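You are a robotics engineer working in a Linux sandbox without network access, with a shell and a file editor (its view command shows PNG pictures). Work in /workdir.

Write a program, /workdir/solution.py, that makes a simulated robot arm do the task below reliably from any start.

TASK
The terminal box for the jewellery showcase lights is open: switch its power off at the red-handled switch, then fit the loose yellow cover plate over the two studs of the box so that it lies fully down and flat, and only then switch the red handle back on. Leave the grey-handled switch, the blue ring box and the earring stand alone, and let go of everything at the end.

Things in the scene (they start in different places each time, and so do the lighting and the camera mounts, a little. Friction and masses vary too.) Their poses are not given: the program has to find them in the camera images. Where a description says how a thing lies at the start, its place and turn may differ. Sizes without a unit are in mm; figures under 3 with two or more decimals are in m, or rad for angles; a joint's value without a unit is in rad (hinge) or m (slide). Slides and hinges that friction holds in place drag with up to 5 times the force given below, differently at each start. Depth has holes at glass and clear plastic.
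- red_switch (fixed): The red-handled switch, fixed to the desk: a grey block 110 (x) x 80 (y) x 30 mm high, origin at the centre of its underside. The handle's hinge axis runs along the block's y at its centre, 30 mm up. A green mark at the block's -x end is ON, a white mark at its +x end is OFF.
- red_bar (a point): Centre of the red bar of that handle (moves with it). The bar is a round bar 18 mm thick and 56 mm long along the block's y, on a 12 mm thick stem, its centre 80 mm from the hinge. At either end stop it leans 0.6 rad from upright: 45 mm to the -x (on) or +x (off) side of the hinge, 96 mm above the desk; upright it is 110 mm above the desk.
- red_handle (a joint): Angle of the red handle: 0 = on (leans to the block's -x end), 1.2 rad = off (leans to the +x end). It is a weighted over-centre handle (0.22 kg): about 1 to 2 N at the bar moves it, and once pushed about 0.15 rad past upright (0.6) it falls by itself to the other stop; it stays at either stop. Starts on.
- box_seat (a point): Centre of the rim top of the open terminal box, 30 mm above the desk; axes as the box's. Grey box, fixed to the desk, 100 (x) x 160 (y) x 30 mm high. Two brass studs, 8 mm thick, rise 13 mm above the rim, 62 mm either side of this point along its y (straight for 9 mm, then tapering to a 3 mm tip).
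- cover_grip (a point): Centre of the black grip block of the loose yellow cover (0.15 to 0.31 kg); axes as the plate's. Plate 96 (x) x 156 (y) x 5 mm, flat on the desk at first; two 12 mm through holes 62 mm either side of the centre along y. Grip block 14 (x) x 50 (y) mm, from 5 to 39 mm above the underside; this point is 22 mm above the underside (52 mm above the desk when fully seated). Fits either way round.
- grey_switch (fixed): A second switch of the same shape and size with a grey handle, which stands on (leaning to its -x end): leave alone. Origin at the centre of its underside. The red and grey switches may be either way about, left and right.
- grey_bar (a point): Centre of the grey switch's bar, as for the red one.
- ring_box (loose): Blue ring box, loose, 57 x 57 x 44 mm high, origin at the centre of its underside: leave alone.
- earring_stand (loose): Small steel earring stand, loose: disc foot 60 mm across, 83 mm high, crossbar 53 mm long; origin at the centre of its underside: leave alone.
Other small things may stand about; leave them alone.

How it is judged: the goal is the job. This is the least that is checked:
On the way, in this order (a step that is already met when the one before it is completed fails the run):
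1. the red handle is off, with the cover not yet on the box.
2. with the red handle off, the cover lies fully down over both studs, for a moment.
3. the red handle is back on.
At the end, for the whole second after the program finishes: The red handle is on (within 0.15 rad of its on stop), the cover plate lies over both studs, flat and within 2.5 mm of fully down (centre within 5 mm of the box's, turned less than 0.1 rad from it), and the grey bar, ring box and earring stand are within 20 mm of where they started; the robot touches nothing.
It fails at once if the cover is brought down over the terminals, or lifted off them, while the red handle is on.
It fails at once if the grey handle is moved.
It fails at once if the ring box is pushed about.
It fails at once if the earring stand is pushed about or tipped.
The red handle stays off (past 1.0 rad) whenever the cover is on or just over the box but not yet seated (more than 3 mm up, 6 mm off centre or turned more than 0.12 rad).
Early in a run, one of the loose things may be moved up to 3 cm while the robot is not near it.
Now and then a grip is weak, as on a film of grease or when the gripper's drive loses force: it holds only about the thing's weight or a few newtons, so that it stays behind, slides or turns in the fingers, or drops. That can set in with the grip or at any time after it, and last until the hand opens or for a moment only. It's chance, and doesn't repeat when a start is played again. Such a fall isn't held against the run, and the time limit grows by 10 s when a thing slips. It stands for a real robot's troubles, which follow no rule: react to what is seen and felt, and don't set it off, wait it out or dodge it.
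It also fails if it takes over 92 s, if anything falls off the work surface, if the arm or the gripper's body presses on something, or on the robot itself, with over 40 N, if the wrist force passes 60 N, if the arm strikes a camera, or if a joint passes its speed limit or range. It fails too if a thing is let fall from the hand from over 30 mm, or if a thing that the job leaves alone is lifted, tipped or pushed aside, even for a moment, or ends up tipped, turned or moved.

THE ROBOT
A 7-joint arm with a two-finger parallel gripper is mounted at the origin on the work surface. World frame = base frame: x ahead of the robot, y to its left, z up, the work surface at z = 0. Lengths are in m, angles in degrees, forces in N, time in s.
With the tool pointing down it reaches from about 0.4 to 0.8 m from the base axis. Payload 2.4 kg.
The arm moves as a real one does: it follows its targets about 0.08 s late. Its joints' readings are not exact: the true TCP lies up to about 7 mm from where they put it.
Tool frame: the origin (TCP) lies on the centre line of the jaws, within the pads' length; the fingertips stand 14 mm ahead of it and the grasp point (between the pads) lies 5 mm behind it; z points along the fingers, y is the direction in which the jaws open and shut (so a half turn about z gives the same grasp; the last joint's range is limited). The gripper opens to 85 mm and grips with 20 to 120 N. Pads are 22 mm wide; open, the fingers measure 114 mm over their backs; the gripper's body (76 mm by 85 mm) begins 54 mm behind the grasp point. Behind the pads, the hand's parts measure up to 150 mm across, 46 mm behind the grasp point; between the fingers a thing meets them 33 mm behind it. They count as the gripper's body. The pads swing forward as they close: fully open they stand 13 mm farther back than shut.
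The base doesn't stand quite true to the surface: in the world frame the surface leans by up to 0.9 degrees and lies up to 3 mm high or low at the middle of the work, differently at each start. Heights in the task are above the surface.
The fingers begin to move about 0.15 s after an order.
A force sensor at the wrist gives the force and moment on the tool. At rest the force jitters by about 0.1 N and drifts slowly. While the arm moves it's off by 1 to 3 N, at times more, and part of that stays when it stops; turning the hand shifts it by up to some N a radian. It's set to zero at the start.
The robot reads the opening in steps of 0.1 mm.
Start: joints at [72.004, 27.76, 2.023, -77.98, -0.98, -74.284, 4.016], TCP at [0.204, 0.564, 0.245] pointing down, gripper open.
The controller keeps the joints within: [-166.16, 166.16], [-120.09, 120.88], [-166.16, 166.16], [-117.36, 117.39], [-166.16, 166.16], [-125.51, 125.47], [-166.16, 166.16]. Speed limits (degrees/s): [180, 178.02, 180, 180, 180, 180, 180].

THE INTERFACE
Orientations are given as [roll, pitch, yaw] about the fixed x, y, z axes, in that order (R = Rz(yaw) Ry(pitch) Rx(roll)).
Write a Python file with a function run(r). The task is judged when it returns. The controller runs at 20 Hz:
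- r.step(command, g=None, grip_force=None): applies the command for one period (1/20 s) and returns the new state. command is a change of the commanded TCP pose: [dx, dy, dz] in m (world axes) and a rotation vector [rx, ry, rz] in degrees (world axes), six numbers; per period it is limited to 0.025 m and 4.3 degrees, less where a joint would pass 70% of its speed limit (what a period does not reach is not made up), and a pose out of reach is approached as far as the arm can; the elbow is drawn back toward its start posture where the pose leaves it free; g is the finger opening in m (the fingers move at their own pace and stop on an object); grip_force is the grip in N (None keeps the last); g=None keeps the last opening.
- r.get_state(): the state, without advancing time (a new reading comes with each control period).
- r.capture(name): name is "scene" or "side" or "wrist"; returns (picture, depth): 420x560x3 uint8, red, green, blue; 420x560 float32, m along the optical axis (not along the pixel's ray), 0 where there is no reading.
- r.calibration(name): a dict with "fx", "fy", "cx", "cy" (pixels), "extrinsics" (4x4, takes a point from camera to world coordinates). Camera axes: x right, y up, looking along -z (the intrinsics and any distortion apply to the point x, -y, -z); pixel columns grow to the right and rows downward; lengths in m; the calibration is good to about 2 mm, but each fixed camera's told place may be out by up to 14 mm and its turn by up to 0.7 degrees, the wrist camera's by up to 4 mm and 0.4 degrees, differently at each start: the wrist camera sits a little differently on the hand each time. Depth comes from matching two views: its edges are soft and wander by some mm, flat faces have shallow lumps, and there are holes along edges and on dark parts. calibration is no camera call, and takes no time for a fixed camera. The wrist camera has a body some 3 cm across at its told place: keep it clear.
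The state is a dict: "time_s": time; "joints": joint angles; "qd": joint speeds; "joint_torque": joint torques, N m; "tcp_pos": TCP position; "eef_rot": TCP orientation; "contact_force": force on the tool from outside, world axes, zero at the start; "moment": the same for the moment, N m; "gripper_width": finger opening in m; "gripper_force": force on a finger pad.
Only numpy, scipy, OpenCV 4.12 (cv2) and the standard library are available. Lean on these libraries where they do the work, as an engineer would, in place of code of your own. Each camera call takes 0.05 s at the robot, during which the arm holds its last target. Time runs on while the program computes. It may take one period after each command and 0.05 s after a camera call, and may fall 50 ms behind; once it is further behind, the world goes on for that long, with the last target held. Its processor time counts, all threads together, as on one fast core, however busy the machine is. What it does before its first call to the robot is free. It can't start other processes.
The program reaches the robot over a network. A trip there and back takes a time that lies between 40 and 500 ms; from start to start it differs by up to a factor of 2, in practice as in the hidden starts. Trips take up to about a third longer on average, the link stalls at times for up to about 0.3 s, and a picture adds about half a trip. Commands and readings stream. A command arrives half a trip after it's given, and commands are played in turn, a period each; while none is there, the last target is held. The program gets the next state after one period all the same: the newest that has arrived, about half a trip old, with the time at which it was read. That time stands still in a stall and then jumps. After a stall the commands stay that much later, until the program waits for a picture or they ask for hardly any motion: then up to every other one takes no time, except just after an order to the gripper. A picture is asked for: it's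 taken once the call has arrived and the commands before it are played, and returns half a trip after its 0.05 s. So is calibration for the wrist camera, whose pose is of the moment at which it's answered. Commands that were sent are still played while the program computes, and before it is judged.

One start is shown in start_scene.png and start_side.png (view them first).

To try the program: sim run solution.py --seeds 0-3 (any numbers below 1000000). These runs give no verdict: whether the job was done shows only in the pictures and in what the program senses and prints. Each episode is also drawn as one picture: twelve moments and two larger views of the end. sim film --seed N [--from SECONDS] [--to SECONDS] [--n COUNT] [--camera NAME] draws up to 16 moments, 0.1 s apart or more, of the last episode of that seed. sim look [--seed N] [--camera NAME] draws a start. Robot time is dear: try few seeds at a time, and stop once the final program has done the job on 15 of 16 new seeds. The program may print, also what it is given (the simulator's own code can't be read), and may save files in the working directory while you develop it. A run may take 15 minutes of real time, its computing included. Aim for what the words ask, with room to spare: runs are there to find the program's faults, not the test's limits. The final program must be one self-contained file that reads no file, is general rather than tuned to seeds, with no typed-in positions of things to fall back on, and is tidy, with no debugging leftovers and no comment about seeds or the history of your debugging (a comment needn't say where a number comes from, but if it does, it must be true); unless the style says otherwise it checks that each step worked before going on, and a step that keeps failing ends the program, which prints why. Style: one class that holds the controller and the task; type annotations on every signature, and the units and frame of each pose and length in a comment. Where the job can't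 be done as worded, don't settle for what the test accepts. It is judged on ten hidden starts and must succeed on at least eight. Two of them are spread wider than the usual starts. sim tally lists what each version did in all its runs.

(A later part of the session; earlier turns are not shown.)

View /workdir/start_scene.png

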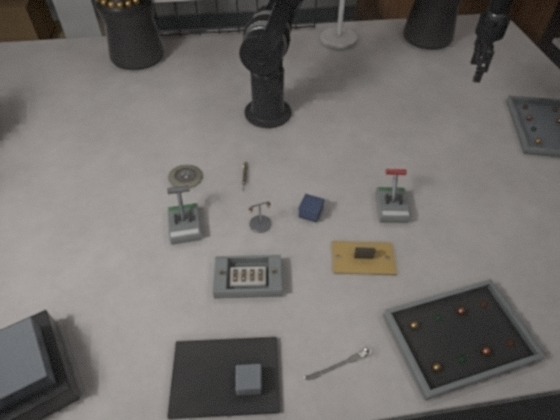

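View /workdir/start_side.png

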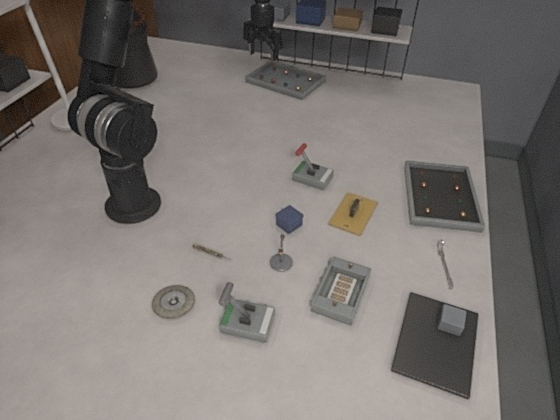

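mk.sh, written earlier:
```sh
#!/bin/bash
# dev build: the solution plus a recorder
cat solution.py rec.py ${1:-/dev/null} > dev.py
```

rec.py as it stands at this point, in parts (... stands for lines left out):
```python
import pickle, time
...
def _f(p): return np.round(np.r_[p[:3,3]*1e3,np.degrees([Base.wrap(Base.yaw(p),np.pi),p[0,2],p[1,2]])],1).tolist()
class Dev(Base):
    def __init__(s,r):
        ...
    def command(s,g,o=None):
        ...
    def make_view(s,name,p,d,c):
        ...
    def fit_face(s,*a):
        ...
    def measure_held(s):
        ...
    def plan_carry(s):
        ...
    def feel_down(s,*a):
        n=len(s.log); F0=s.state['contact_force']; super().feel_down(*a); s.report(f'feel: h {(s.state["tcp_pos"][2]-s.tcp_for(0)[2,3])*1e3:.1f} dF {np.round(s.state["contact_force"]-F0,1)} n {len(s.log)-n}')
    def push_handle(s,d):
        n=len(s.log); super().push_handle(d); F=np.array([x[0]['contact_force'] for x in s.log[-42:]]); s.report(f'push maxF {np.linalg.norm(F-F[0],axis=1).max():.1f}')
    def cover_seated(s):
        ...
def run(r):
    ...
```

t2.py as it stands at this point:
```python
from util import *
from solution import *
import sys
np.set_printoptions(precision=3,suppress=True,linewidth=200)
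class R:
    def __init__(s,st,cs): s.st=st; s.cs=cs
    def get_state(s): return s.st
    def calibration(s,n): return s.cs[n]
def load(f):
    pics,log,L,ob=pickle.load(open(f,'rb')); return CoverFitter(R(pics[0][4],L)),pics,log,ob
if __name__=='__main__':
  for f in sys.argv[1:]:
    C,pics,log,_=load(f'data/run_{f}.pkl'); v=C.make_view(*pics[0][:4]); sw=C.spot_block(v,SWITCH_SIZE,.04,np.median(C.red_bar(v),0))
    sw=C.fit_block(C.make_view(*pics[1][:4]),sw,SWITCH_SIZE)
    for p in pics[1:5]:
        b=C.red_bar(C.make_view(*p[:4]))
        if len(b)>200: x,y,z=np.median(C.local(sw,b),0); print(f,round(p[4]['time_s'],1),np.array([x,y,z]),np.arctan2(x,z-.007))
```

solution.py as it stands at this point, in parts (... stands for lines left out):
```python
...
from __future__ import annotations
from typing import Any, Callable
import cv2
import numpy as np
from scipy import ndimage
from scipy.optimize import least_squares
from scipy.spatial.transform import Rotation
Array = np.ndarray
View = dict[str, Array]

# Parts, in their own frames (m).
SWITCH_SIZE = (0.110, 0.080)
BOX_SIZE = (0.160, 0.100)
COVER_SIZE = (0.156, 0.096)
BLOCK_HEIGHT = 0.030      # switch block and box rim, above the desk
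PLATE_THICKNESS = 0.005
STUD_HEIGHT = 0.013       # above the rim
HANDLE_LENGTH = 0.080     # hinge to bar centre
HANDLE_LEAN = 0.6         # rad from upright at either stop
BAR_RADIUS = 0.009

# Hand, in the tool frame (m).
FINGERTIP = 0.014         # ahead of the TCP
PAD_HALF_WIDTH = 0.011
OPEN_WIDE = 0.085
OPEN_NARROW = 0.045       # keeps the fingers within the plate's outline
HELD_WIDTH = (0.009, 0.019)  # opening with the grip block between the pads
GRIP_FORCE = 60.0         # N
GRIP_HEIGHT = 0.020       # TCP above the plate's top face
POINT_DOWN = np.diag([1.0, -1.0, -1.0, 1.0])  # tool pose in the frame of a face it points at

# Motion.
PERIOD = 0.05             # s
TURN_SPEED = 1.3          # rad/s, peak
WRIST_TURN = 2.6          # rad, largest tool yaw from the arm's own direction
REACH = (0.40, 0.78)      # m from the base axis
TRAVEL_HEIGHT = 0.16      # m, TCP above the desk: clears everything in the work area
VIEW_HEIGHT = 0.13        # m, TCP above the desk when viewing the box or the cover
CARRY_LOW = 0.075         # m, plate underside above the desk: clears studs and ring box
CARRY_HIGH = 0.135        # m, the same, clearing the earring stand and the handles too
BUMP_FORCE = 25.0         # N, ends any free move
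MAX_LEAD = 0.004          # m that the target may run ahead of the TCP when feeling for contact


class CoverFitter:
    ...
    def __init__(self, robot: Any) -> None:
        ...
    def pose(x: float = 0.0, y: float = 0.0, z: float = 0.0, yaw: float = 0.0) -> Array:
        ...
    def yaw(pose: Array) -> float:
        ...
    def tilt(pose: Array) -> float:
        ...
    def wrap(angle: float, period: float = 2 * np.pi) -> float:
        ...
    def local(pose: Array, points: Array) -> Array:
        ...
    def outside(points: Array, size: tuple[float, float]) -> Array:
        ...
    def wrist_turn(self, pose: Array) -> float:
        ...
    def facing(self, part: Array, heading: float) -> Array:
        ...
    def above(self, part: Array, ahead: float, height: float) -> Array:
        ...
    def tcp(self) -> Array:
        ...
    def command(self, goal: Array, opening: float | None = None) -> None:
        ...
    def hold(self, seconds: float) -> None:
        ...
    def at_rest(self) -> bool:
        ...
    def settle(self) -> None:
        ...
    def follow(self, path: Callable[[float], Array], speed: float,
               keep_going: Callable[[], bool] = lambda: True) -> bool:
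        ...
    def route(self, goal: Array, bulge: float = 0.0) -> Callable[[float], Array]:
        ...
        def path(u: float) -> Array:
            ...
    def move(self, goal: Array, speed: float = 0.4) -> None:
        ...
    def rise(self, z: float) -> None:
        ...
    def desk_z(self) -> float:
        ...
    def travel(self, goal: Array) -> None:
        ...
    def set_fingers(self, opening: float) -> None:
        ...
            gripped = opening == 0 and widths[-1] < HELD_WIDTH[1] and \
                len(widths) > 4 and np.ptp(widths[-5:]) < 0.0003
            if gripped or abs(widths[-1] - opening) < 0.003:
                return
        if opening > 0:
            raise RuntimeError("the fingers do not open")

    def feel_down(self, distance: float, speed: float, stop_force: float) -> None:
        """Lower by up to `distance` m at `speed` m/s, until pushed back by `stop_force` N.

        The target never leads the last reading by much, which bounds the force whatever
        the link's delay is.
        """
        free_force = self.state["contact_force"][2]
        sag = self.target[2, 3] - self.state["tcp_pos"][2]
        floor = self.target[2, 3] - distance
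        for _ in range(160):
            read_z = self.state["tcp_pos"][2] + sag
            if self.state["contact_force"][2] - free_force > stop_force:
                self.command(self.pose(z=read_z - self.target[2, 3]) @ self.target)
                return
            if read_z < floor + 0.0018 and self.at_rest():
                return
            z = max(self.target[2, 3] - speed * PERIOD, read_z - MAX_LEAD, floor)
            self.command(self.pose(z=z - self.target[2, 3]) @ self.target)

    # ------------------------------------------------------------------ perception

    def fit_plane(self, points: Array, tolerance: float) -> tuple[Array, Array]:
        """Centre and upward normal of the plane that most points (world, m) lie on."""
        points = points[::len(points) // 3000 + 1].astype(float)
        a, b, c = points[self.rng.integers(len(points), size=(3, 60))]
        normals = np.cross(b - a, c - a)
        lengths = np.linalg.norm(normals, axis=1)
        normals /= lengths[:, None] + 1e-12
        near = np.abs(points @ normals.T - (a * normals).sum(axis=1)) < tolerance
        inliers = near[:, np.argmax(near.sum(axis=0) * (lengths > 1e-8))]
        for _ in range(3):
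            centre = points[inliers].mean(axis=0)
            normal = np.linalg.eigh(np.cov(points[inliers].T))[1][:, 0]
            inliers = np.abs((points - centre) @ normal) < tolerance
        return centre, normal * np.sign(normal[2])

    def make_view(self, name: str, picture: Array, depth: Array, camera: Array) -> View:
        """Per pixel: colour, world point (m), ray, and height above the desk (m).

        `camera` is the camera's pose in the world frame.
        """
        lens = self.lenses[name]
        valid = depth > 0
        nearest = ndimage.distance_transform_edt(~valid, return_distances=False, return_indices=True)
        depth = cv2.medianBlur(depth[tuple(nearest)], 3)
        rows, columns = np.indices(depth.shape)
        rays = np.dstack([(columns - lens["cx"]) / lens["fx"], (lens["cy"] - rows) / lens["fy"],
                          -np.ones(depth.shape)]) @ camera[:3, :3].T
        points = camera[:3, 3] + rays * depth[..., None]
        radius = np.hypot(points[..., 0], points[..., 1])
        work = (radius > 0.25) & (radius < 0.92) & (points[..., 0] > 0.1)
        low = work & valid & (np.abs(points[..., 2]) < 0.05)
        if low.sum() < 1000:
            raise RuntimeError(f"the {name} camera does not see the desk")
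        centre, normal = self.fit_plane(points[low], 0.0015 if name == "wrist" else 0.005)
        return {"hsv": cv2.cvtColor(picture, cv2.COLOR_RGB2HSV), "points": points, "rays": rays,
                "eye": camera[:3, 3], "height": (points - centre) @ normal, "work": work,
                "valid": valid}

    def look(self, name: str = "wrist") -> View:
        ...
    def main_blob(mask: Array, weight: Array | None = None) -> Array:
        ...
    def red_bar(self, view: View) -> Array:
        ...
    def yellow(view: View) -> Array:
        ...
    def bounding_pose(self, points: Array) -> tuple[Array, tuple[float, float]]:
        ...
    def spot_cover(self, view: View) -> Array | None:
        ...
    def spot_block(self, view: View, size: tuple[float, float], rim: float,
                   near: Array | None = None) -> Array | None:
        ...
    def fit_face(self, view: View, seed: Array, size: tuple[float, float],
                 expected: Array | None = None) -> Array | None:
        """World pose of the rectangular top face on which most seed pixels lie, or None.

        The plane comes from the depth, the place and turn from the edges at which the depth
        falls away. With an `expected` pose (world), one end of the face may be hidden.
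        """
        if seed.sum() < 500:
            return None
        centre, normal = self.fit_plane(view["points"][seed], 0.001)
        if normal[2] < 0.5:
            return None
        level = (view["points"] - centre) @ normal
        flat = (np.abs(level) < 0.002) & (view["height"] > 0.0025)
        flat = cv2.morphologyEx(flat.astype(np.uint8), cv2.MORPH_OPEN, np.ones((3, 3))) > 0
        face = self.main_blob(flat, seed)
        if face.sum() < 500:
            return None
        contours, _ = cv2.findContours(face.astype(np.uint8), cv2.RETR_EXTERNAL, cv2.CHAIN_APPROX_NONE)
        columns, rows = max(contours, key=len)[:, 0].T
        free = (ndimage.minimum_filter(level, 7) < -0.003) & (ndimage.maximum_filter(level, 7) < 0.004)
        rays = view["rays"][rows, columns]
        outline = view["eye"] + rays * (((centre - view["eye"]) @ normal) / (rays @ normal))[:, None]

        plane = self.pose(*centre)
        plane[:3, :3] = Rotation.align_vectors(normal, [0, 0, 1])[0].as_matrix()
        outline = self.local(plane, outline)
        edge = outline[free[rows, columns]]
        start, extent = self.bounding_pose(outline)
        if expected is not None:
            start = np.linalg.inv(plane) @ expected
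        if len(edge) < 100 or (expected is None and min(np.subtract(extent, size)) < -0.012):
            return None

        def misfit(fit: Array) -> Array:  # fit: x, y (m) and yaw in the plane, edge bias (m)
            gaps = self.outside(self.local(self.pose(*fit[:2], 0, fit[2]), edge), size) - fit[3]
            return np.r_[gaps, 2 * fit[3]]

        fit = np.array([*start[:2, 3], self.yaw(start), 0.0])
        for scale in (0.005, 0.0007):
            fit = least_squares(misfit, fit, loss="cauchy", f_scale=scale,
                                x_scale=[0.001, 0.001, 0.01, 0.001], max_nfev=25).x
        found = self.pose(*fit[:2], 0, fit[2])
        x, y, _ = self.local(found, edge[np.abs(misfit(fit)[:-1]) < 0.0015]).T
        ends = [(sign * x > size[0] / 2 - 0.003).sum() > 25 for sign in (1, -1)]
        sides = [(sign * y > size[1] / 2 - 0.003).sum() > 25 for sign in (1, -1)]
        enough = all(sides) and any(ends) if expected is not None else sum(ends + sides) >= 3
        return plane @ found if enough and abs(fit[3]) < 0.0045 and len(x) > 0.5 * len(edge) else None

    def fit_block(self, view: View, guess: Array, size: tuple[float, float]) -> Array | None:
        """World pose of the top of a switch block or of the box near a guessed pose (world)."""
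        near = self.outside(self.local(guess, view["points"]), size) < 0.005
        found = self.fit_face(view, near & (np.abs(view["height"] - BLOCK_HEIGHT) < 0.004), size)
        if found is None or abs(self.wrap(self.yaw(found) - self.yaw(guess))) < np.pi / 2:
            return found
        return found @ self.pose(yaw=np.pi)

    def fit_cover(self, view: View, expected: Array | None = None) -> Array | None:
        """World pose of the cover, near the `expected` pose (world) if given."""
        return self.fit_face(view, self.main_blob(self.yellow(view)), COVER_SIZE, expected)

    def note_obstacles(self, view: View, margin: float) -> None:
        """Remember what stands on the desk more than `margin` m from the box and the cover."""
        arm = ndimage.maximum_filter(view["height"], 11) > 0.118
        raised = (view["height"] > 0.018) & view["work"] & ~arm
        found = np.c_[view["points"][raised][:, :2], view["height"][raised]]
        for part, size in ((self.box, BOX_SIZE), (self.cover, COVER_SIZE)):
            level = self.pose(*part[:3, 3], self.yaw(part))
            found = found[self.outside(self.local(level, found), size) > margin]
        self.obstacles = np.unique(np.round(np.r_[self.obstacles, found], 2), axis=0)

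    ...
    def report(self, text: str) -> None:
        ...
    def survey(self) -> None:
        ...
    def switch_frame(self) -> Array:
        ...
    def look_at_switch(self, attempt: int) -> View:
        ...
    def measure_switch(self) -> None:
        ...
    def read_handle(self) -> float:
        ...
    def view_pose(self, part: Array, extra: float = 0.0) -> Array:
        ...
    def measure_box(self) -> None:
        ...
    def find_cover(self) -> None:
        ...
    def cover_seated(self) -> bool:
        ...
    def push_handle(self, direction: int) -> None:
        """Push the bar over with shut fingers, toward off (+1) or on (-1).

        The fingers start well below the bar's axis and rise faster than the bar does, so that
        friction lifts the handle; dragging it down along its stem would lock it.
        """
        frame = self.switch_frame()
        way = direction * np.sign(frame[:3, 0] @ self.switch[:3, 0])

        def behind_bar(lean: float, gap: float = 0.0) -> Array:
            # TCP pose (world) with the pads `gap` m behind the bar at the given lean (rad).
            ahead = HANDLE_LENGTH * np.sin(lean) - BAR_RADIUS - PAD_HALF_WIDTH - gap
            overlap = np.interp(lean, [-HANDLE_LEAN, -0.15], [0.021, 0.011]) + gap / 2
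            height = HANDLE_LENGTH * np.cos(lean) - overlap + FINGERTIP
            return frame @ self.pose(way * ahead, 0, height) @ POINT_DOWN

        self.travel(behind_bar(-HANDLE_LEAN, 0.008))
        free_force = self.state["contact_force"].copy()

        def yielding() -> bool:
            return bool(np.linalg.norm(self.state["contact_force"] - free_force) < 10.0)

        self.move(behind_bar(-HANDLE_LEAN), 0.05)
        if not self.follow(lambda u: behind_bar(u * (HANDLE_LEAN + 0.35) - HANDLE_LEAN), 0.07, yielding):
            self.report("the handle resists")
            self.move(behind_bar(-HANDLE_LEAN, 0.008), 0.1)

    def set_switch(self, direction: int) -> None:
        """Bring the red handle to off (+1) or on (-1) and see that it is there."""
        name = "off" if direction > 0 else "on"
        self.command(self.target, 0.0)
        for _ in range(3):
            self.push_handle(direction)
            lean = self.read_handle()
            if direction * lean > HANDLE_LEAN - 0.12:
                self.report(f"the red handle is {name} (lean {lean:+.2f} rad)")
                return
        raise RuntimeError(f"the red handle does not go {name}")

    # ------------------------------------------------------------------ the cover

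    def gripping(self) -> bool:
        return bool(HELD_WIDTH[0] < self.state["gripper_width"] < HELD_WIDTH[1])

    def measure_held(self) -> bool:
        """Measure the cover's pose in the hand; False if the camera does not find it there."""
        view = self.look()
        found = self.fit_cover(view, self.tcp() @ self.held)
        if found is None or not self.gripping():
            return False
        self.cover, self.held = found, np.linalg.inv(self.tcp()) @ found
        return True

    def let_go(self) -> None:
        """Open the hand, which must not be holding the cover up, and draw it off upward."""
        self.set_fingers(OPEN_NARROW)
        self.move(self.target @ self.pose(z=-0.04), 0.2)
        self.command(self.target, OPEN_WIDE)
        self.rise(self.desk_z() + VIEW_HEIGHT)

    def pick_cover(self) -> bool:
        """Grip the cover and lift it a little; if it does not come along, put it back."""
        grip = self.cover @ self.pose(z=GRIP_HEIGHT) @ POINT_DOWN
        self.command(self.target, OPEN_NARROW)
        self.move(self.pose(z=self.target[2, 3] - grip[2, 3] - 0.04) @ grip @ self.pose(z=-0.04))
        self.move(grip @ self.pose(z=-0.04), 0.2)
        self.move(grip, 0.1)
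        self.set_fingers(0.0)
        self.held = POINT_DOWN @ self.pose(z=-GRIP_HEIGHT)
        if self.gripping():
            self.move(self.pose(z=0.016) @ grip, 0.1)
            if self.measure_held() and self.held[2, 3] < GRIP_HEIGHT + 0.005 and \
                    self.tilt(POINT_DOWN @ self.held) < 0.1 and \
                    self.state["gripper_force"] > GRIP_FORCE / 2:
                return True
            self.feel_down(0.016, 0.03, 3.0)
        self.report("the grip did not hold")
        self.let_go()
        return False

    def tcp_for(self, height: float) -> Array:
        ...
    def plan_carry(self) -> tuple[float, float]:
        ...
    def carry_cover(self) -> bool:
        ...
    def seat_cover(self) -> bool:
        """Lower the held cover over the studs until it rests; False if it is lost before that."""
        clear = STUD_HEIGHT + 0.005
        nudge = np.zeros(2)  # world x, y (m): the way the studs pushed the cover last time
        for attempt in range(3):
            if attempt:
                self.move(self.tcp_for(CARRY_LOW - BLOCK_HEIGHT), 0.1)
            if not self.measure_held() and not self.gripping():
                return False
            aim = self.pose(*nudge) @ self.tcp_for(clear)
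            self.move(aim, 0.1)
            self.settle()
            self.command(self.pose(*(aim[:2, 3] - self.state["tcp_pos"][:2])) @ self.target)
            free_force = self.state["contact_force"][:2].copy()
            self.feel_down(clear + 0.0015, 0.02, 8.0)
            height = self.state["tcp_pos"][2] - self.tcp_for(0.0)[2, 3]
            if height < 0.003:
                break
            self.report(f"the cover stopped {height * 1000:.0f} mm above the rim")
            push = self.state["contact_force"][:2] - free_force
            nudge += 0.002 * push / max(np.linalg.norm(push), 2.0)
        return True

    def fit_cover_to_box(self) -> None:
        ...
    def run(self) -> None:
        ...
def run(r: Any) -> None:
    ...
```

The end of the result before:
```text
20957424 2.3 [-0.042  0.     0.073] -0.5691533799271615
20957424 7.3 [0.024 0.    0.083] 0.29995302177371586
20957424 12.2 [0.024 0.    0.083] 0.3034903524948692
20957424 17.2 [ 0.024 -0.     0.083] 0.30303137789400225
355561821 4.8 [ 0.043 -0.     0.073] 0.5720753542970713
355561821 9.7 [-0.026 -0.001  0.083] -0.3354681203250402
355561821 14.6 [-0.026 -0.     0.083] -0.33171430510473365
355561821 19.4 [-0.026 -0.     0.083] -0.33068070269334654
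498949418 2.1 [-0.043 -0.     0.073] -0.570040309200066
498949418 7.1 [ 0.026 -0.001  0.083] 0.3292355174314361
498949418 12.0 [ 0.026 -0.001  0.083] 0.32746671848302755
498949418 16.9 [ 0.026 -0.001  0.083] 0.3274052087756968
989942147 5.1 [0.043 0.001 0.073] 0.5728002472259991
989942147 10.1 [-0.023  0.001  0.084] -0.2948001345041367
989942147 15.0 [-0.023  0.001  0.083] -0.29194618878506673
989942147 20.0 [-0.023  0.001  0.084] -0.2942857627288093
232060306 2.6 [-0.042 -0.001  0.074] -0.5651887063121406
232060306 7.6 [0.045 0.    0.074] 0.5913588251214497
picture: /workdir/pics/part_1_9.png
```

```bash
cd /workdir; python3 - <<'E'
s=open('/workdir/solution.py').read()
a=s.index("    def feel_down"); b=s.index("    # ------------------------------------------------------------------ perception")
s=s[:a]+'''    def feel(self, way: Array, distance: float, speed: float, stop_force: float) -> None:
        """Advance up to `distance` m along a world direction, until pushed back by `stop_force` N.

        The target never leads the last reading by much, which bounds the force whatever
        the link's delay is.
        """
        self.settle()
        start, first, ordered = self.target, self.state, 0.0
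        for _ in range(200):
            made = (self.state["tcp_pos"] - first["tcp_pos"]) @ way
            if (first["contact_force"] - self.state["contact_force"]) @ way > stop_force:
                self.command(self.pose(*(made * way)) @ start)
                return
            if ordered == distance and made > distance - 0.002 and self.at_rest():
                return
            ordered = min(ordered + speed * PERIOD, made + MAX_LEAD, distance)
            self.command(self.pose(*(ordered * way)) @ start)

'''+s[b:]
s=s.replace("self.feel_down(0.016, 0.03, 3.0)","self.feel(DOWN, 0.016, 0.03, 3.0)")
s=s.replace("self.feel_down(clear + 0.0015, 0.02, 8.0)","self.feel(DOWN, clear + 0.0015, 0.02, 8.0)")
s=s.replace("PERIOD = 0.05 ","DOWN = np.array([0.0, 0.0, -1.0])  # world frame\nPERIOD = 0.05 ")
s=s.replace('''        if not self.follow(lambda u: behind_bar(u * (HANDLE_LEAN + 0.35) - HANDLE_LEAN), 0.07, yielding):
            self.report("the handle resists")
''','''        if self.follow(lambda u: behind_bar(u * (HANDLE_LEAN + 0.3) - HANDLE_LEAN), 0.07, yielding):
            # A stiff hinge does not let the handle fall by itself, so press it home.
            self.feel(frame[:3, :3] @ [way * np.cos(0.45), 0, -np.sin(0.45)], 0.027, 0.025, 5.0)
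        else:
            self.report("the handle resists")
''')
s=s.replace("HANDLE_LEAN - 0.12:","HANDLE_LEAN - 0.08:")
open('/workdir/solution.py','w').write(s)
s=open('rec.py').read()
s=s.replace("def feel_down","def feel").replace("super().feel_down","super().feel").replace("s.log[-42:]","s.log[n+15:]")
open('rec.py','w').write(s)
E
python3 - <<'E'
from t2 import *
C,pics,log,_=load('data/run_232060306.pkl')
for s,g in log:
    if 27<s['time_s']<30.2: print(round(s['time_s'],2),s['tcp_pos'],s['contact_force'])
E
./mk.sh; sim run dev.py --seeds 1,4,9,10
```

```text
27.01 [0.514 0.402 0.159] [-0.169 -0.534 -0.57 ]
27.06 [0.51  0.407 0.159] [-0.331 -0.343  0.12 ]
27.11 [0.507 0.41  0.159] [-0.564 -0.54   0.164]
27.16 [0.505 0.411 0.158] [-0.641 -0.391 -0.111]
27.21 [0.505 0.411 0.158] [-0.333 -0.609 -0.091]
27.26 [0.505 0.411 0.158] [ 0.017 -0.93   0.576]
27.31 [0.507 0.411 0.157] [-0.114 -1.008  0.364]
27.36 [0.508 0.411 0.153] [-0.236 -0.796  0.906]
27.41 [0.508 0.411 0.147] [ 0.414 -0.945  0.984]
27.46 [0.508 0.411 0.139] [-0.071 -0.922  0.045]
27.51 [0.508 0.41  0.129] [-0.63  -0.559  0.042]
27.56 [0.507 0.41  0.12 ] [ 0.017 -0.427 -0.237]
27.61 [0.507 0.41  0.111] [-0.091 -0.994 -0.316]
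27.66 [0.507 0.41  0.103] [ 0.089 -1.023 -1.274]
27.71 [0.507 0.41  0.096] [-0.025 -0.605 -0.433]
27.76 [0.506 0.41  0.092] [-0.473 -0.732 -0.866]
27.8 [0.506 0.41  0.09 ] [-0.115 -0.758 -0.468]
27.86 [0.506 0.41  0.09 ] [ 0.192 -0.772  0.24 ]
27.86 [0.506 0.41  0.09 ] [ 0.192 -0.772  0.24 ]
27.96 [0.503 0.411 0.091] [-0.324 -1.011 -0.449]
28.01 [0.502 0.411 0.092] [ 0.035 -0.951 -0.141]
28.06 [0.501 0.411 0.093] [ 0.014 -0.518  0.212]
28.11 [0.5   0.411 0.094] [ 1.102 -0.475 -0.184]
28.15 [0.499 0.411 0.095] [ 0.762 -0.484 -0.625]
28.21 [0.498 0.411 0.095] [ 1.035 -0.01  -0.056]
28.26 [0.498 0.411 0.095] [2.879 0.978 1.72 ]
28.31 [0.498 0.411 0.095] [3.663 1.554 2.419]
28.35 [0.498 0.411 0.096] [3.219 1.04  1.939]
28.4 [0.497 0.411 0.096] [ 1.118 -0.187 -0.641]
28.46 [0.496 0.411 0.097] [ 0.428 -0.586 -1.216]
28.51 [0.495 0.411 0.098] [ 0.863 -0.446 -0.927]
28.56 [0.493 0.411 0.1  ] [ 0.687 -0.339 -1.14 ]
28.61 [0.491 0.411 0.101] [ 0.719  0.08  -1.549]
28.66 [0.49  0.411 0.102] [ 0.343 -0.799 -1.44 ]
28.71 [0.488 0.411 0.104] [ 0.733 -0.975 -1.392]
28.76 [0.486 0.411 0.106] [ 0.907 -0.905 -0.614]
28.81 [0.484 0.411 0.107] [ 1.112 -0.336 -1.069]
28.85 [0.482 0.411 0.109] [ 0.578 -0.463 -0.969]
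28.91 [0.479 0.411 0.111] [ 0.691 -0.405 -1.041]
28.96 [0.476 0.411 0.112] [ 0.631 -1.056 -0.573]
29.01 [0.473 0.41  0.114] [ 0.447 -1.068 -0.93 ]
29.06 [0.47  0.41  0.115] [ 0.839 -0.6   -0.339]
29.11 [0.467 0.41  0.117] [ 0.57  -0.184 -0.306]
29.15 [0.465 0.41  0.118] [ 0.273 -0.803 -0.604]
29.21 [0.461 0.41  0.119] [ 0.528 -0.631 -0.107]
29.26 [0.459 0.41  0.119] [ 0.748 -0.805  0.742]
29.31 [0.456 0.41  0.119] [ 0.432 -0.751  0.744]
29.36 [0.453 0.41  0.119] [ 0.349 -0.83   0.804]
29.4 [0.45  0.41  0.119] [ 0.798 -1.057  0.634]
29.45 [0.447 0.41  0.119] [ 0.21  -0.226  0.583]
29.51 [0.444 0.41  0.118] [ 0.222 -0.442  0.315]
29.56 [0.442 0.41  0.118] [ 0.026 -0.875  0.088]
29.61 [0.439 0.41  0.118] [-0.357 -0.615  0.232]
29.66 [0.437 0.41  0.117] [-0.569 -1.204  0.055]
29.71 [0.435 0.41  0.117] [-0.096 -0.922 -0.147]
29.76 [0.433 0.41  0.116] [-0.186 -0.861  0.118]
29.8 [0.432 0.41  0.116] [-0.282 -0.717 -0.166]
29.86 [0.43  0.41  0.115] [-0.344 -0.658 -0.26 ]
29.9 [0.429 0.41  0.115] [-0.102 -0.762 -0.368]
29.96 [0.428 0.41  0.115] [-0.075 -0.787  0.132]
30.01 [0.427 0.41  0.114] [ 0.067 -0.584  0.019]
30.06 [0.426 0.41  0.114] [-0.105 -0.432  0.077]
30.11 [0.426 0.41  0.114] [-0.278 -0.591 -0.163]
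30.16 [0.426 0.41  0.114] [-0.166 -0.724  0.243]
seed 1: ran (39.17 s, 0.67 s of it while the program computed)
  peaks (forces smoothed over 0.04 s; joint_speed as a share of its limit): {'wrist_N': 13.03, 'joint_speed': 0.38}
  printed:
    [  7.1 s] feel: h 63.4 dF [-4.4 -2.8  6.9] n 27
    [  7.1 s] push maxF 9.2
    [  8.7 s] the red handle is off (lean +0.59 rad)
    [ 18.7 s] held True [0.9, 3.3, -20.6, -0.1, 0.1, -0.1] gf 62
    [ 18.7 s] plan [0.    0.075] cover [655.5, -217.8, 20.8, -65.7] box [550.8, 146.0, 29.3, 84.7] sw [496.5, 327.8, 30.3, 38.7]
    [ 22.2 s] held True [0.9, 3.3, -20.5, -0.0, 0.1, -0.1] gf 62
    [ 24.2 s] feel: h 0.1 dF [-2.9  0.4 15.4] n 28
    [ 26.4 s] on box [-0.4, 0.5, 5.3, 0.1, -0.0, -0.0]
    [ 26.4 s] the cover is seated
    [ 35.5 s] feel: h 47.1 dF [4.8 4.  2.3] n 58
    [ 35.5 s] push maxF 7.0
    [ 37.0 s] the red handle is on (lean -0.58 rad)
    [ 37.8 s] done
    data/run_380439363.pkl
seed 4: ran (40.02 s, 0.47 s of it while the program computed)
  peaks (forces smoothed over 0.04 s; joint_speed as a share of its limit): {'wrist_N': 18.25, 'joint_speed': 0.53}
  printed:
    [ 10.2 s] feel: h 65.5 dF [-7.6  5.5 11.9] n 39
    [ 10.2 s] push maxF 15.0
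    [ 11.8 s] the red handle is off (lean +0.59 rad)
    [ 20.8 s] held True [1.1, 0.4, -20.9, 0.3, 0.1, -0.1] gf 62
    [ 20.8 s] plan [0.    0.075] cover [699.6, -14.8, 20.1, -34.3] box [601.3, 274.5, 28.0, 88.2] sw [520.9, -297.5, 30.4, -30.0]
    [ 23.7 s] held True [1.4, 0.5, -20.9, 0.2, 0.1, -0.1] gf 62
    [ 26.2 s] feel: h -0.3 dF [-1.9 -0.4  8.5] n 27
    [ 28.3 s] on box [-0.7, 0.0, 4.7, 0.2, 0.0, 0.0]
    [ 28.3 s] the cover is seated
    [ 36.2 s] feel: h 48.6 dF [ 4.9 -3.   0.3] n 50
    [ 36.2 s] push maxF 6.5
    [ 37.8 s] the red handle is on (lean -0.57 rad)
    [ 38.6 s] done
    data/run_151079731.pkl
seed 9: ran (42.63 s, 0.39 s of it while the program computed)
  peaks (forces smoothed over 0.04 s; joint_speed as a share of its limit): {'wrist_N': 17.45, 'joint_speed': 0.47}
  printed:
    [  8.1 s] feel: h 64.0 dF [-8.4 -2.5 14.6] n 52
    [  8.1 s] push maxF 17.4
    [  9.7 s] the red handle is off (lean +0.60 rad)
    [ 20.2 s] held True [0.5, -1.1, -21.1, 0.0, 0.1, 0.0] gf 61
    [ 20.2 s] plan [0.    0.075] cover [654.4, -57.7, 20.9, -19.5] box [583.8, 195.1, 27.6, 73.6] sw [403.2, 248.7, 30.2, 21.6]
    [ 23.8 s] held True [0.6, -1.2, -21.1, -0.1, 0.1, 0.0] gf 61
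    [ 27.3 s] feel: h 0.4 dF [-0.1  0.   0.4] n 31
    [ 29.4 s] on box [-0.2, -0.3, 5.2, 0.1, -0.0, 0.1]
    [ 29.4 s] the cover is seated
    [ 38.9 s] feel: h 47.3 dF [7.  2.3 7.4] n 68
    [ 38.9 s] push maxF 11.4
    [ 40.4 s] the red handle is on (lean -0.57 rad)
    [ 41.3 s] done
    data/run_109984365.pkl
seed 10: ran (40.93 s, 0.6 s of it while the program computed)
  peaks (forces smoothed over 0.04 s; joint_speed as a share of its limit): {'wrist_N': 14.38, 'joint_speed': 0.39}
  printed:
    [ 11.5 s] feel: h 61.8 dF [-4.6  6.2 10.3] n 54
    [ 11.5 s] push maxF 13.3
    [ 13.3 s] the red handle is off (lean +0.59 rad)
    [ 22.2 s] held True [1.0, 3.1, -20.6, 0.1, 0.1, -0.1] gf 62
    [ 22.2 s] plan [0.    0.075] cover [619.2, -42.1, 20.1, -58.4] box [648.7, 208.4, 29.0, -87.0] sw [424.6, -391.1, 28.1, -42.3]
    [ 24.9 s] held True [1.0, 3.0, -20.6, 0.0, 0.1, -0.1] gf 62
    [ 27.5 s] feel: h -0.1 dF [-0.2  0.1  0.4] n 38
    [ 29.8 s] on box [0.2, 0.6, 4.6, 0.1, 0.0, 0.1]
    [ 29.8 s] the cover is seated
    [ 37.2 s] feel: h 46.0 dF [ 5.3 -5.3  4.1] n 35
    [ 37.2 s] push maxF 9.0
    [ 38.7 s] the red handle is on (lean -0.58 rad)
    [ 39.6 s] done
    data/run_280015321.pkl
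seed 1 drawn, picture: /workdir/pics/film_26_1.png
seed 4 drawn, picture: /workdir/pics/film_26_4.png
seed 9 drawn, picture: /workdir/pics/film_26_9.png
seed 10 drawn, picture: /workdir/pics/film_26_10.png
4 run
```

```bash
cd /workdir; python3 - <<'E'
s=open('/workdir/solution.py').read()
a=s.index("        def behind_bar"); b=s.index("    def set_switch")
s=s[:a]+'''        def behind_bar(u: float) -> Array:
            # TCP pose (world) from just short of the bar (u = 0) to well past upright (u = 1).
            gap = np.interp(u, [0.0, 0.15], [0.008, 0.0])
            lean = np.interp(u, [0.15, 1.0], [-HANDLE_LEAN, 0.3])
            overlap = np.interp(lean, [-HANDLE_LEAN, -0.2], [0.019, 0.011]) + gap
            ahead = HANDLE_LENGTH * np.sin(lean) - BAR_RADIUS - PAD_HALF_WIDTH - gap
            height = HANDLE_LENGTH * np.cos(lean) - overlap + FINGERTIP
            return frame @ self.pose(way * ahead, 0, height) @ POINT_DOWN

        self.travel(behind_bar(0.0))
        free_force = self.state["contact_force"].copy()

        def yielding() -> bool:
            return bool(np.linalg.norm(self.state["contact_force"] - free_force) < 10.0)

        if self.follow(behind_bar, 0.08, yielding):
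            # A stiff hinge does not let the handle fall by itself, so press it home.
            self.feel(frame[:3, :3] @ [way * np.cos(0.45), 0, -np.sin(0.45)], 0.027, 0.025, 5.0)
        else:
            self.report("the handle resists")
            self.move(behind_bar(0.0), 0.1)

'''+s[b:]
a=s.index("    def gripping"); b=s.index("    def let_go")
s=s[:a]+'''    def gripping(self) -> bool:
        """False once the fingers have shut on nothing."""
        return bool(self.state["gripper_width"] > HELD_WIDTH[0])

    def measure_held(self) -> bool:
        """Update the cover's pose in the hand; False if the camera shows it is no longer there."""
        view = self.look()
        found = self.fit_cover(view, self.tcp() @ self.held)
        if found is not None:
            self.cover, self.held = found, np.linalg.inv(self.tcp()) @ found
            return self.gripping() and self.held[2, 3] < FINGERTIP + GRIP_BLOCK_HEIGHT
        plate = self.local(self.tcp(), view["points"][self.yellow(view)])
        return self.gripping() and (plate[:, 2] < FINGERTIP + GRIP_BLOCK_HEIGHT).sum() > 5000

'''+s[b:]
s=s.replace("STUD_HEIGHT = 0.013 ","GRIP_BLOCK_HEIGHT = 0.034  # above the plate\nSTUD_HEIGHT = 0.013 ")
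s=s.replace('''        if self.gripping():
            self.move(self.pose(z=0.016) @ grip, 0.1)
            if self.measure_held() and self.held[2, 3] < GRIP_HEIGHT + 0.005 and''','''        if HELD_WIDTH[0] < self.state["gripper_width"] < HELD_WIDTH[1]:
            self.move(self.pose(z=0.016) @ grip, 0.1)
            if self.measure_held() and self.held[2, 3] < GRIP_HEIGHT + 0.003 and''')
s=s.replace('''            if not self.measure_held() and not self.gripping():
''','''            if not self.measure_held():
''')
open('/workdir/solution.py','w').write(s)
E
cat > inj_drop.py <<'E'

class Inj(Dev):
    plan=[0.10,0.055,0.03]
    def carry_cover(s):
        s.armed=bool(s.plan); return super().carry_cover()
    armed=False; k=0
    def command(s,g,o=None):
        if s.armed and np.linalg.norm(s.target[:2,3]-s.box[:2,3])<s.plan[0]:
            s.plan=s.plan[1:]; s.armed=False; s.k=5; o=0.022; s.report('INJECT drop')
        elif s.k:
            s.k-=1
            if s.k==0: o=0.0
        super().command(g,o)
    def find_cover(s):
        super().find_cover(); s.report(f'found {_f(s.cover)}')
Dev=Inj
E
./mk.sh inj_drop.py; sim run dev.py --seeds 11-12
```

```text
seed 11: ran (54.03 s, 0.68 s of it while the program computed)
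  peaks (forces smoothed over 0.04 s; joint_speed as a share of its limit): {'wrist_N': 13.46, 'joint_speed': 0.42}
  printed:
    [ 10.2 s] feel: h 61.2 dF [-4.1  4.8  7.7] n 41
    [ 10.2 s] push maxF 9.9
    [ 11.8 s] the red handle is off (lean +0.59 rad)
    [ 17.3 s] found [559.3, 9.1, 2.1, -88.4, 0.2, -0.2]
    [ 20.7 s] held True [1.3, -0.7, -20.9, -0.1, -0.0, 0.2] gf 62
    [ 20.7 s] plan [0.    0.075] cover [559.0, 8.1, 18.2, -88.4] box [515.1, 213.8, 25.4, -83.9] sw [472.5, -398.8, 27.8, -48.2]
    [ 21.9 s] INJECT drop
    [ 22.5 s] the cover slipped out of the fingers
    [ 24.3 s] found [524.3, 187.1, 37.9, -86.6, -11.2, 9.8]
    [ 24.3 s] on box [27.5, 6.2, 12.5, -2.7, -11.0, -10.5]
    [ 27.2 s] held True [-0.4, -0.7, -21.8, -0.2, 0.1, 0.3] gf 62
    [ 27.2 s] plan [0.    0.075] cover [524.5, 188.3, 53.1, -86.7] box [515.1, 213.8, 25.4, -83.9] sw [472.5, -398.8, 27.8, -48.2]
    [ 27.2 s] INJECT drop
    [ 27.8 s] the cover slipped out of the fingers
    [ 29.6 s] found [520.0, 187.7, 37.1, -85.5, -11.4, 9.7]
    [ 29.6 s] on box [26.5, 2.0, 11.7, -1.7, -10.9, -10.7]
    [ 32.5 s] held True [0.1, -0.8, -22.1, 0.0, -0.1, -0.0] gf 62
    [ 32.5 s] plan [0.    0.075] cover [519.5, 187.9, 51.7, -85.5] box [515.1, 213.8, 25.4, -83.9] sw [472.5, -398.8, 27.8, -48.2]
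    [ 32.5 s] INJECT drop
    [ 33.1 s] the cover slipped out of the fingers
    [ 35.0 s] found [518.9, 190.6, 39.0, -83.0, -0.4, 6.4]
    [ 35.0 s] on box [23.5, 1.3, 13.5, 0.8, -6.4, -0.1]
    [ 37.8 s] held True [1.4, -0.7, -20.9, -0.0, 0.1, 0.2] gf 61
    [ 37.8 s] plan [0.    0.075] cover [518.9, 189.6, 55.3, -83.0] box [515.1, 213.8, 25.4, -83.9] sw [472.5, -398.8, 27.8, -48.2]
    [ 39.2 s] held True [1.4, -0.7, -20.9, 0.0, 0.1, 0.2] gf 61
    [ 41.6 s] feel: h -0.4 dF [-2.6 -0.3 15.9] n 33
    [ 43.7 s] found [515.1, 214.2, 30.1, -83.9, 0.4, 0.0]
    [ 43.7 s] on box [-0.3, 0.1, 4.7, -0.0, -0.0, 0.0]
    [ 43.7 s] the cover is seated
    [ 50.5 s] feel: h 48.8 dF [ 4.6 -5.2  2.9] n 25
    [ 50.5 s] push maxF 8.2
    [ 51.9 s] the red handle is on (lean -0.57 rad)
    [ 52.7 s] done
    data/run_573596557.pkl
seed 12: ran (28.86 s, 0.38 s of it while the program computed)
  peaks (forces smoothed over 0.04 s; joint_speed as a share of its limit): {'wrist_N': 14.84, 'joint_speed': 0.51}
  printed:
    [  8.1 s] feel: h 65.1 dF [-6.5 -1.   8. ] n 45
    [  8.1 s] push maxF 9.6
    [  9.7 s] the red handle is off (lean +0.59 rad)
    [ 15.6 s] found [528.5, 212.9, 8.0, -75.7, -0.1, 0.4]
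    [ 18.9 s] held True [-0.8, 0.9, -21.7, -0.0, 0.1, -0.1] gf 62
    [ 18.9 s] plan [0.06  0.075] cover [528.0, 212.3, 23.7, -75.8] box [643.4, -201.2, 36.5, 76.7] sw [503.0, 389.0, 30.3, 0.3]
    [ 21.4 s] INJECT drop
    [ 22.0 s] the cover slipped out of the fingers
    [ 23.7 s] FIT FAILED pic 7
    [ 25.4 s] FIT FAILED pic 8
    [ 26.5 s] FIT FAILED pic 9
    [ 27.5 s] FIT FAILED pic 10
    [ 27.5 s] stopped: cannot make out the cover
    data/run_390711830.pkl
seed 11 drawn, picture: /workdir/pics/film_28_11.png
seed 12 drawn, picture: /workdir/pics/film_28_12.png
2 run
```

```bash
cd /workdir; cat > show.py <<'E'
from t2 import *
C,pics,log,_=load(f'data/run_{sys.argv[1]}.pkl')
ps=[pics[int(i)] for i in sys.argv[2:]]
cv2.imwrite('m.png',np.vstack([np.hstack([p[1][...,::-1] for p in ps]),np.hstack([hcol(C.make_view(*p[:4])['height'],p[2]) for p in ps])]))
E
python3 show.py 390711830 7 8 9
```

View /workdir/m.png

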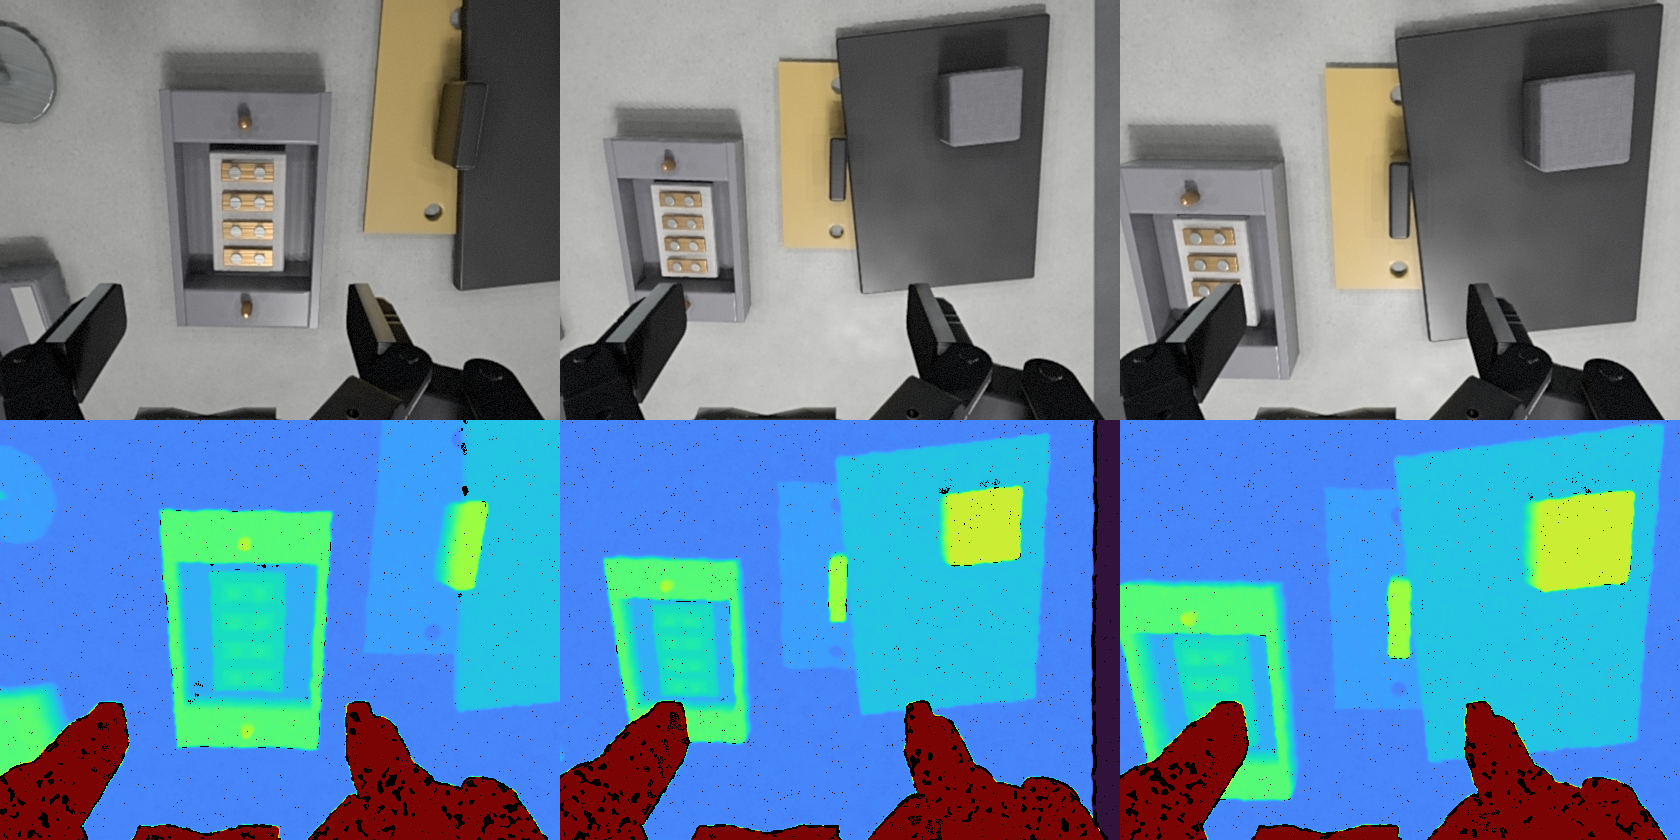

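```bash
cd /workdir; python3 - <<'E'
s=open('/workdir/solution.py').read()
a=s.index("    def fit_cover(self"); b=s.index("    def note_obstacles")
s=s[:a]+'''    def spot_grip_block(self, view: View, plate: Array) -> Array | None:
        """Rough world pose of the cover from its grip block, given a mask of the plate."""
        plane = self.fit_plane(view["points"][plate], 0.001)
        points = self.local(plane, view["points"])
        top = (np.abs(points[..., 2] - GRIP_BLOCK_HEIGHT) < 0.003) & \\
            (np.hypot(points[..., 0], points[..., 1]) < 0.06)
        top = self.main_blob(top)
        if top.sum() < 100:
            return None
        block, extent = self.bounding_pose(points[top])
        if np.abs(np.subtract(extent, GRIP_BLOCK_SIZE)).max() > 0.008:
            return None
        return plane @ block @ self.pose(z=-GRIP_BLOCK_HEIGHT)

    def fit_cover(self, view: View, expected: Array | None = None) -> Array | None:
        """World pose of the cover, near the `expected` pose (world) if given."""
        plate = self.main_blob(self.yellow(view))
        if plate.sum() < 500:
            return None
        if expected is None:
            expected = self.spot_grip_block(view, plate)
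        return self.fit_face(view, plate, COVER_SIZE, expected)

'''+s[b:]
s=s.replace('''    def fit_plane(self, points: Array, tolerance: float) -> tuple[Array, Array]:
        """Centre and upward normal of the plane that most points (world, m) lie on."""''','''    def fit_plane(self, points: Array, tolerance: float) -> Array:
        """World pose, z upward, of the plane that most points (world, m) lie on."""''')
s=s.replace('''        return centre, normal * np.sign(normal[2])
''','''        plane = self.pose(*centre)
        upward = normal if normal[2] > 0 else -normal
        plane[:3, :3] = Rotation.align_vectors(upward, [0, 0, 1])[0].as_matrix()
        return plane
''')
s=s.replace('''        centre, normal = self.fit_plane(points[low], 0.0015 if name == "wrist" else 0.005)
''','''        desk = self.fit_plane(points[low], 0.0015 if name == "wrist" else 0.005)
''').replace('"height": (points - centre) @ normal,','"height": self.local(desk, points)[..., 2],')
s=s.replace('''        centre, normal = self.fit_plane(view["points"][seed], 0.001)
''','''        plane = self.fit_plane(view["points"][seed], 0.001)
        centre, normal = plane[:3, 3], plane[:3, 2]
''')
s=s.replace('''
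        plane = self.pose(*centre)
        plane[:3, :3] = Rotation.align_vectors(normal, [0, 0, 1])[0].as_matrix()
        outline = self.local''','''        outline = self.local''')
s=s.replace("enough = all(sides) and any(ends) if expected is not None else sum(ends + sides) >= 3","enough = any(sides) and any(ends) and (expected is not None or sum(ends + sides) >= 3)")
s=s.replace("With an `expected` pose (world), one end of the face may be hidden.","With an `expected` pose (world), part of the face may be hidden.")
s=s.replace("BLOCK_HEIGHT = 0.030 ","GRIP_BLOCK_SIZE = (0.050, 0.014)\nBLOCK_HEIGHT = 0.030 ",1)
s=s.replace("CARRY_LOW = 0.075","CARRY_LOW = 0.068")
open('/workdir/solution.py','w').write(s)
E
cat > t3.py <<'E'
from t2 import *
def sh(p): return None if p is None else np.r_[p[:3,3]*1e3,np.degrees([CoverFitter.wrap(CoverFitter.yaw(p),np.pi),p[0,2],p[1,2]])].round(1)
for f in sys.argv[1:]:
    C,pics,log,_=load(f'data/run_{f}.pkl')
    for i,p in enumerate(pics):
        if p[0]!='wrist' or i<4: continue
        v=C.make_view(*p[:4]); pl=C.main_blob(C.yellow(v))
        if pl.sum()>500: print(f,i,p[4]['gripper_width'],pl.sum(),sh(C.spot_grip_block(v,pl)),sh(C.fit_cover(v)))
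E
python3 t3.py 390711830 573596557
cat > inj_mix.py <<'E'

class Inj(Dev):
    """slide at lift, then a slide in the carry, with a wrong box position on the first descent"""
    k=0; n=0; armed=False; off=True
    def set_fingers(s,o):
        if o==0:
            s.n+=1
            if s.n==1: s.report('INJECT no hold'); s.command(s.target,0.017); s.hold(.8); return
        super().set_fingers(o)
    def carry_cover(s):
        s.armed=s.n==2; return super().carry_cover()
    def command(s,g,o=None):
        if s.armed and np.linalg.norm(s.target[:2,3]-s.box[:2,3])<.15:
            s.armed=False; s.k=2; o=0.016; s.report('INJECT slide')
        elif s.k:
            s.k-=1
            if s.k==0: o=0.0
        super().command(g,o)
    def seat_cover(s):
        b=s.box
        if s.off: s.off=False; s.box=b@s.pose(.002,.003); s.report('INJECT box offset')
        try: return super().seat_cover()
        finally: s.box=b
Dev=Inj
E
./mk.sh inj_drop.py; sim run dev.py --seeds 12; ./mk.sh inj_mix.py; sim run dev.py --seeds 13-14
```

```text
390711830 4 0.08496799999999999 30808 [528.9 212.9   7.7 -75.5  -0.1   0.4] [528.5 212.9   8.  -75.7  -0.1   0.4]
390711830 6 0.012792 49040 None None
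390711830 7 0.08496799999999999 19999 [ 783.4 -169.7   11.6   76.7   -0.2    0.1] None
390711830 8 0.08496799999999999 11388 [ 782.6 -169.3   11.6   78.2   -0.2   -0. ] [ 782.6 -169.6   11.9   77.3   -0.3   -0. ]
390711830 9 0.08496799999999999 15781 [ 782.9 -169.7   11.5   77.3   -0.3    0. ] [ 782.9 -170.1   11.8   77.3   -0.3    0. ]
390711830 10 0.08496799999999999 11120 [ 782.3 -169.6   11.2   77.4   -0.2   -0. ] [ 782.2 -169.5   11.4   77.4   -0.2   -0. ]
573596557 4 0.08496799999999999 25478 [559.2   9.    1.8 -87.4   0.2  -0.2] [559.3   9.1   2.1 -88.4   0.2  -0.2]
573596557 6 0.013 51411 None None
573596557 7 0.08496799999999999 42634 [524.5 186.7  37.6 -86.8 -11.2   9.8] [524.3 187.1  37.9 -86.6 -11.2   9.8]
573596557 8 0.012896 49840 None None
573596557 9 0.08496799999999999 37333 [520.9 187.   37.1 -85.4 -11.4   9.7] [520.  187.7  37.1 -85.5 -11.4   9.7]
573596557 10 0.012896 50160 None None
573596557 11 0.08496799999999999 38163 [519.3 189.8  38.7 -82.8  -0.4   6.4] [518.9 190.6  39.  -83.   -0.4   6.4]
573596557 12 0.013 51036 None None
573596557 13 0.013 51249 None None
573596557 14 0.08496799999999999 37141 [515.1 214.1  29.7 -84.6   0.4   0. ] [515.1 214.2  30.1 -83.9   0.4   0. ]
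seed 12: ran (47.93 s, 0.97 s of it while the program computed)
  peaks (forces smoothed over 0.04 s; joint_speed as a share of its limit): {'wrist_N': 16.48, 'joint_speed': 0.54}
  printed:
    [  8.2 s] feel: h 65.5 dF [-4.2 -1.   5.4] n 54
    [  8.2 s] push maxF 6.6
    [  9.8 s] the red handle is off (lean +0.60 rad)
    [ 16.0 s] found [528.0, 213.0, 7.6, -75.5, -0.0, 0.3]
    [ 19.4 s] held True [-0.9, 1.1, -21.4, -0.2, 0.2, -0.1] gf 61
    [ 19.4 s] plan [0.06  0.068] cover [527.4, 212.2, 23.7, -75.7] box [643.5, -201.2, 36.6, 76.7] sw [502.9, 389.3, 30.5, 0.3]
    [ 21.9 s] INJECT drop
    [ 22.5 s] the cover slipped out of the fingers
    [ 24.2 s] found [757.2, -176.5, 11.3, 76.7, -0.2, 0.1]
    [ 24.2 s] on box [50.3, -104.8, -25.7, 0.0, -0.0, -0.0]
    [ 27.7 s] held True [-1.1, 0.9, -19.9, -0.0, 0.1, -0.1] gf 62
    [ 27.7 s] plan [0.    0.068] cover [756.8, -177.1, 29.7, 76.7] box [643.5, -201.2, 36.6, 76.7] sw [502.9, 389.3, 30.5, 0.3]
    [ 28.7 s] INJECT drop
    [ 29.3 s] the cover slipped out of the fingers
    [ 31.2 s] found [646.6, -200.9, 48.2, 81.7, 0.6, 5.3]
    [ 31.2 s] on box [1.0, -3.0, 11.7, 5.1, 5.3, 0.4]
    [ 34.3 s] held True [0.3, 1.0, -21.3, -0.3, 0.1, -0.1] gf 61
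    [ 34.3 s] plan [-0.06   0.068] cover [645.1, -199.8, 63.3, 81.4] box [643.5, -201.2, 36.6, 76.7] sw [502.9, 389.3, 30.5, 0.3]
    [ 34.3 s] INJECT drop
    [ 34.9 s] the cover slipped out of the fingers
    [ 36.9 s] found [644.0, -199.8, 41.2, 77.5, -0.2, 0.1]
    [ 36.9 s] on box [1.4, -0.2, 4.6, 0.8, -0.0, -0.0]
    [ 36.9 s] the cover is seated
    [ 44.3 s] feel: h 37.7 dF [ 7.9 -0.9  5.6] n 47
    [ 44.3 s] push maxF 10.3
    [ 45.7 s] the red handle is on (lean -0.58 rad)
    [ 46.6 s] done
    data/run_305487117.pkl
seed 12 drawn, picture: /workdir/pics/film_29_12.png
1 run
seed 13: ran (52.99 s, 0.87 s of it while the program computed)
  peaks (forces smoothed over 0.04 s; joint_speed as a share of its limit): {'wrist_N': 19.1, 'joint_speed': 0.26}
  printed:
    [  7.8 s] feel: h 65.9 dF [-5.5 -0.7  7.1] n 36
    [  7.8 s] push maxF 8.3
    [  9.3 s] the red handle is off (lean +0.60 rad)
    [ 17.8 s] INJECT no hold
    [ 19.4 s] held True [0.3, -2.0, -37.3, 0.1, 0.1, 0.1] gf 0
    [ 20.2 s] feel: h -45.2 dF [-0.1 -0.  -0.2] n 16
    [ 20.2 s] the grip did not hold
    [ 22.5 s] on box [-423.4, -89.3, -27.1, 37.7, -0.4, 0.0]
    [ 25.7 s] held True [0.3, -1.4, -19.5, -0.1, 0.1, 0.1] gf 62
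    [ 25.7 s] plan [0.    0.068] cover [640.9, 187.9, 22.8, -66.3] box [627.0, -244.3, 27.8, 76.2] sw [457.6, 318.7, 32.1, -3.2]
    [ 27.7 s] INJECT slide
    [ 28.2 s] the cover slipped out of the fingers
    [ 31.2 s] on box [-127.3, -2.5, -1.5, 7.2, -16.9, -2.2]
    [ 34.4 s] held True [-1.2, -1.5, -21.5, -0.0, 0.0, 0.2] gf 62
    [ 34.4 s] plan [0.03  0.068] cover [654.2, -119.1, 42.7, 83.6] box [627.0, -244.3, 27.8, 76.2] sw [457.6, 318.7, 32.1, -3.2]
    [ 36.1 s] INJECT box offset
    [ 36.5 s] held True [-1.1, -1.5, -21.6, -0.0, 0.0, 0.2] gf 61
    [ 38.6 s] feel: h 0.7 dF [-9.   6.9 16.4] n 28
    [ 40.7 s] on box [1.4, 1.4, 5.3, -0.2, -0.0, 0.0]
    [ 40.7 s] the cover is seated
    [ 49.3 s] feel: h 48.5 dF [ 6.1 -0.2  3.3] n 68
    [ 49.3 s] push maxF 7.5
    [ 50.8 s] the red handle is on (lean -0.57 rad)
    [ 51.6 s] done
    data/run_668809823.pkl
seed 14: ran (52.55 s, 0.92 s of it while the program computed)
  peaks (forces smoothed over 0.04 s; joint_speed as a share of its limit): {'wrist_N': 12.92, 'joint_speed': 0.5}
  printed:
    [  8.3 s] feel: h 62.3 dF [-6.6  0.6  9.3] n 44
    [  8.3 s] push maxF 12.1
    [  9.9 s] the red handle is off (lean +0.60 rad)
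    [ 18.3 s] INJECT no hold
    [ 19.9 s] held True [-0.5, -1.1, -37.0, -0.2, 0.1, -0.0] gf 0
    [ 21.0 s] feel: h -45.0 dF [ 0.1 -0.1  0.1] n 22
    [ 21.0 s] the grip did not hold
    [ 23.5 s] on box [88.2, -173.2, -25.3, -85.0, -0.2, 0.1]
    [ 26.6 s] held True [0.4, -0.3, -19.4, -0.1, -0.0, -0.1] gf 62
    [ 26.6 s] plan [0.    0.068] cover [734.9, 55.6, 24.1, 10.3] box [569.8, -48.8, 31.7, -84.6] sw [507.5, 234.5, 29.1, -7.1]
    [ 27.8 s] INJECT slide
    [ 28.2 s] the cover slipped out of the fingers
    [ 30.0 s] on box [46.8, -106.0, -7.4, -49.8, -0.1, -11.5]
    [ 33.1 s] held True [0.1, -0.2, -19.0, -0.2, -0.0, -0.1] gf 62
    [ 33.1 s] plan [0.06  0.068] cover [672.0, 7.7, 42.3, 45.3] box [569.8, -48.8, 31.7, -84.6] sw [507.5, 234.5, 29.1, -7.1]
    [ 35.5 s] INJECT box offset
    [ 36.2 s] held True [0.5, -0.2, -18.9, -0.1, -0.1, -0.1] gf 62
    [ 39.3 s] feel: h -0.5 dF [ 5.3 -1.5 14.7] n 25
    [ 41.5 s] on box [1.5, 1.9, 4.7, 0.1, 0.0, -0.0]
    [ 41.5 s] the cover is seated
    [ 48.8 s] feel: h 44.6 dF [ 6.1 -1.2  2.8] n 41
    [ 48.8 s] push maxF 6.7
    [ 50.3 s] the red handle is on (lean -0.57 rad)
    [ 51.2 s] done
    data/run_913715370.pkl
seed 13 drawn, picture: /workdir/pics/film_31_13.png
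seed 14 drawn, picture: /workdir/pics/film_31_14.png
2 run
```

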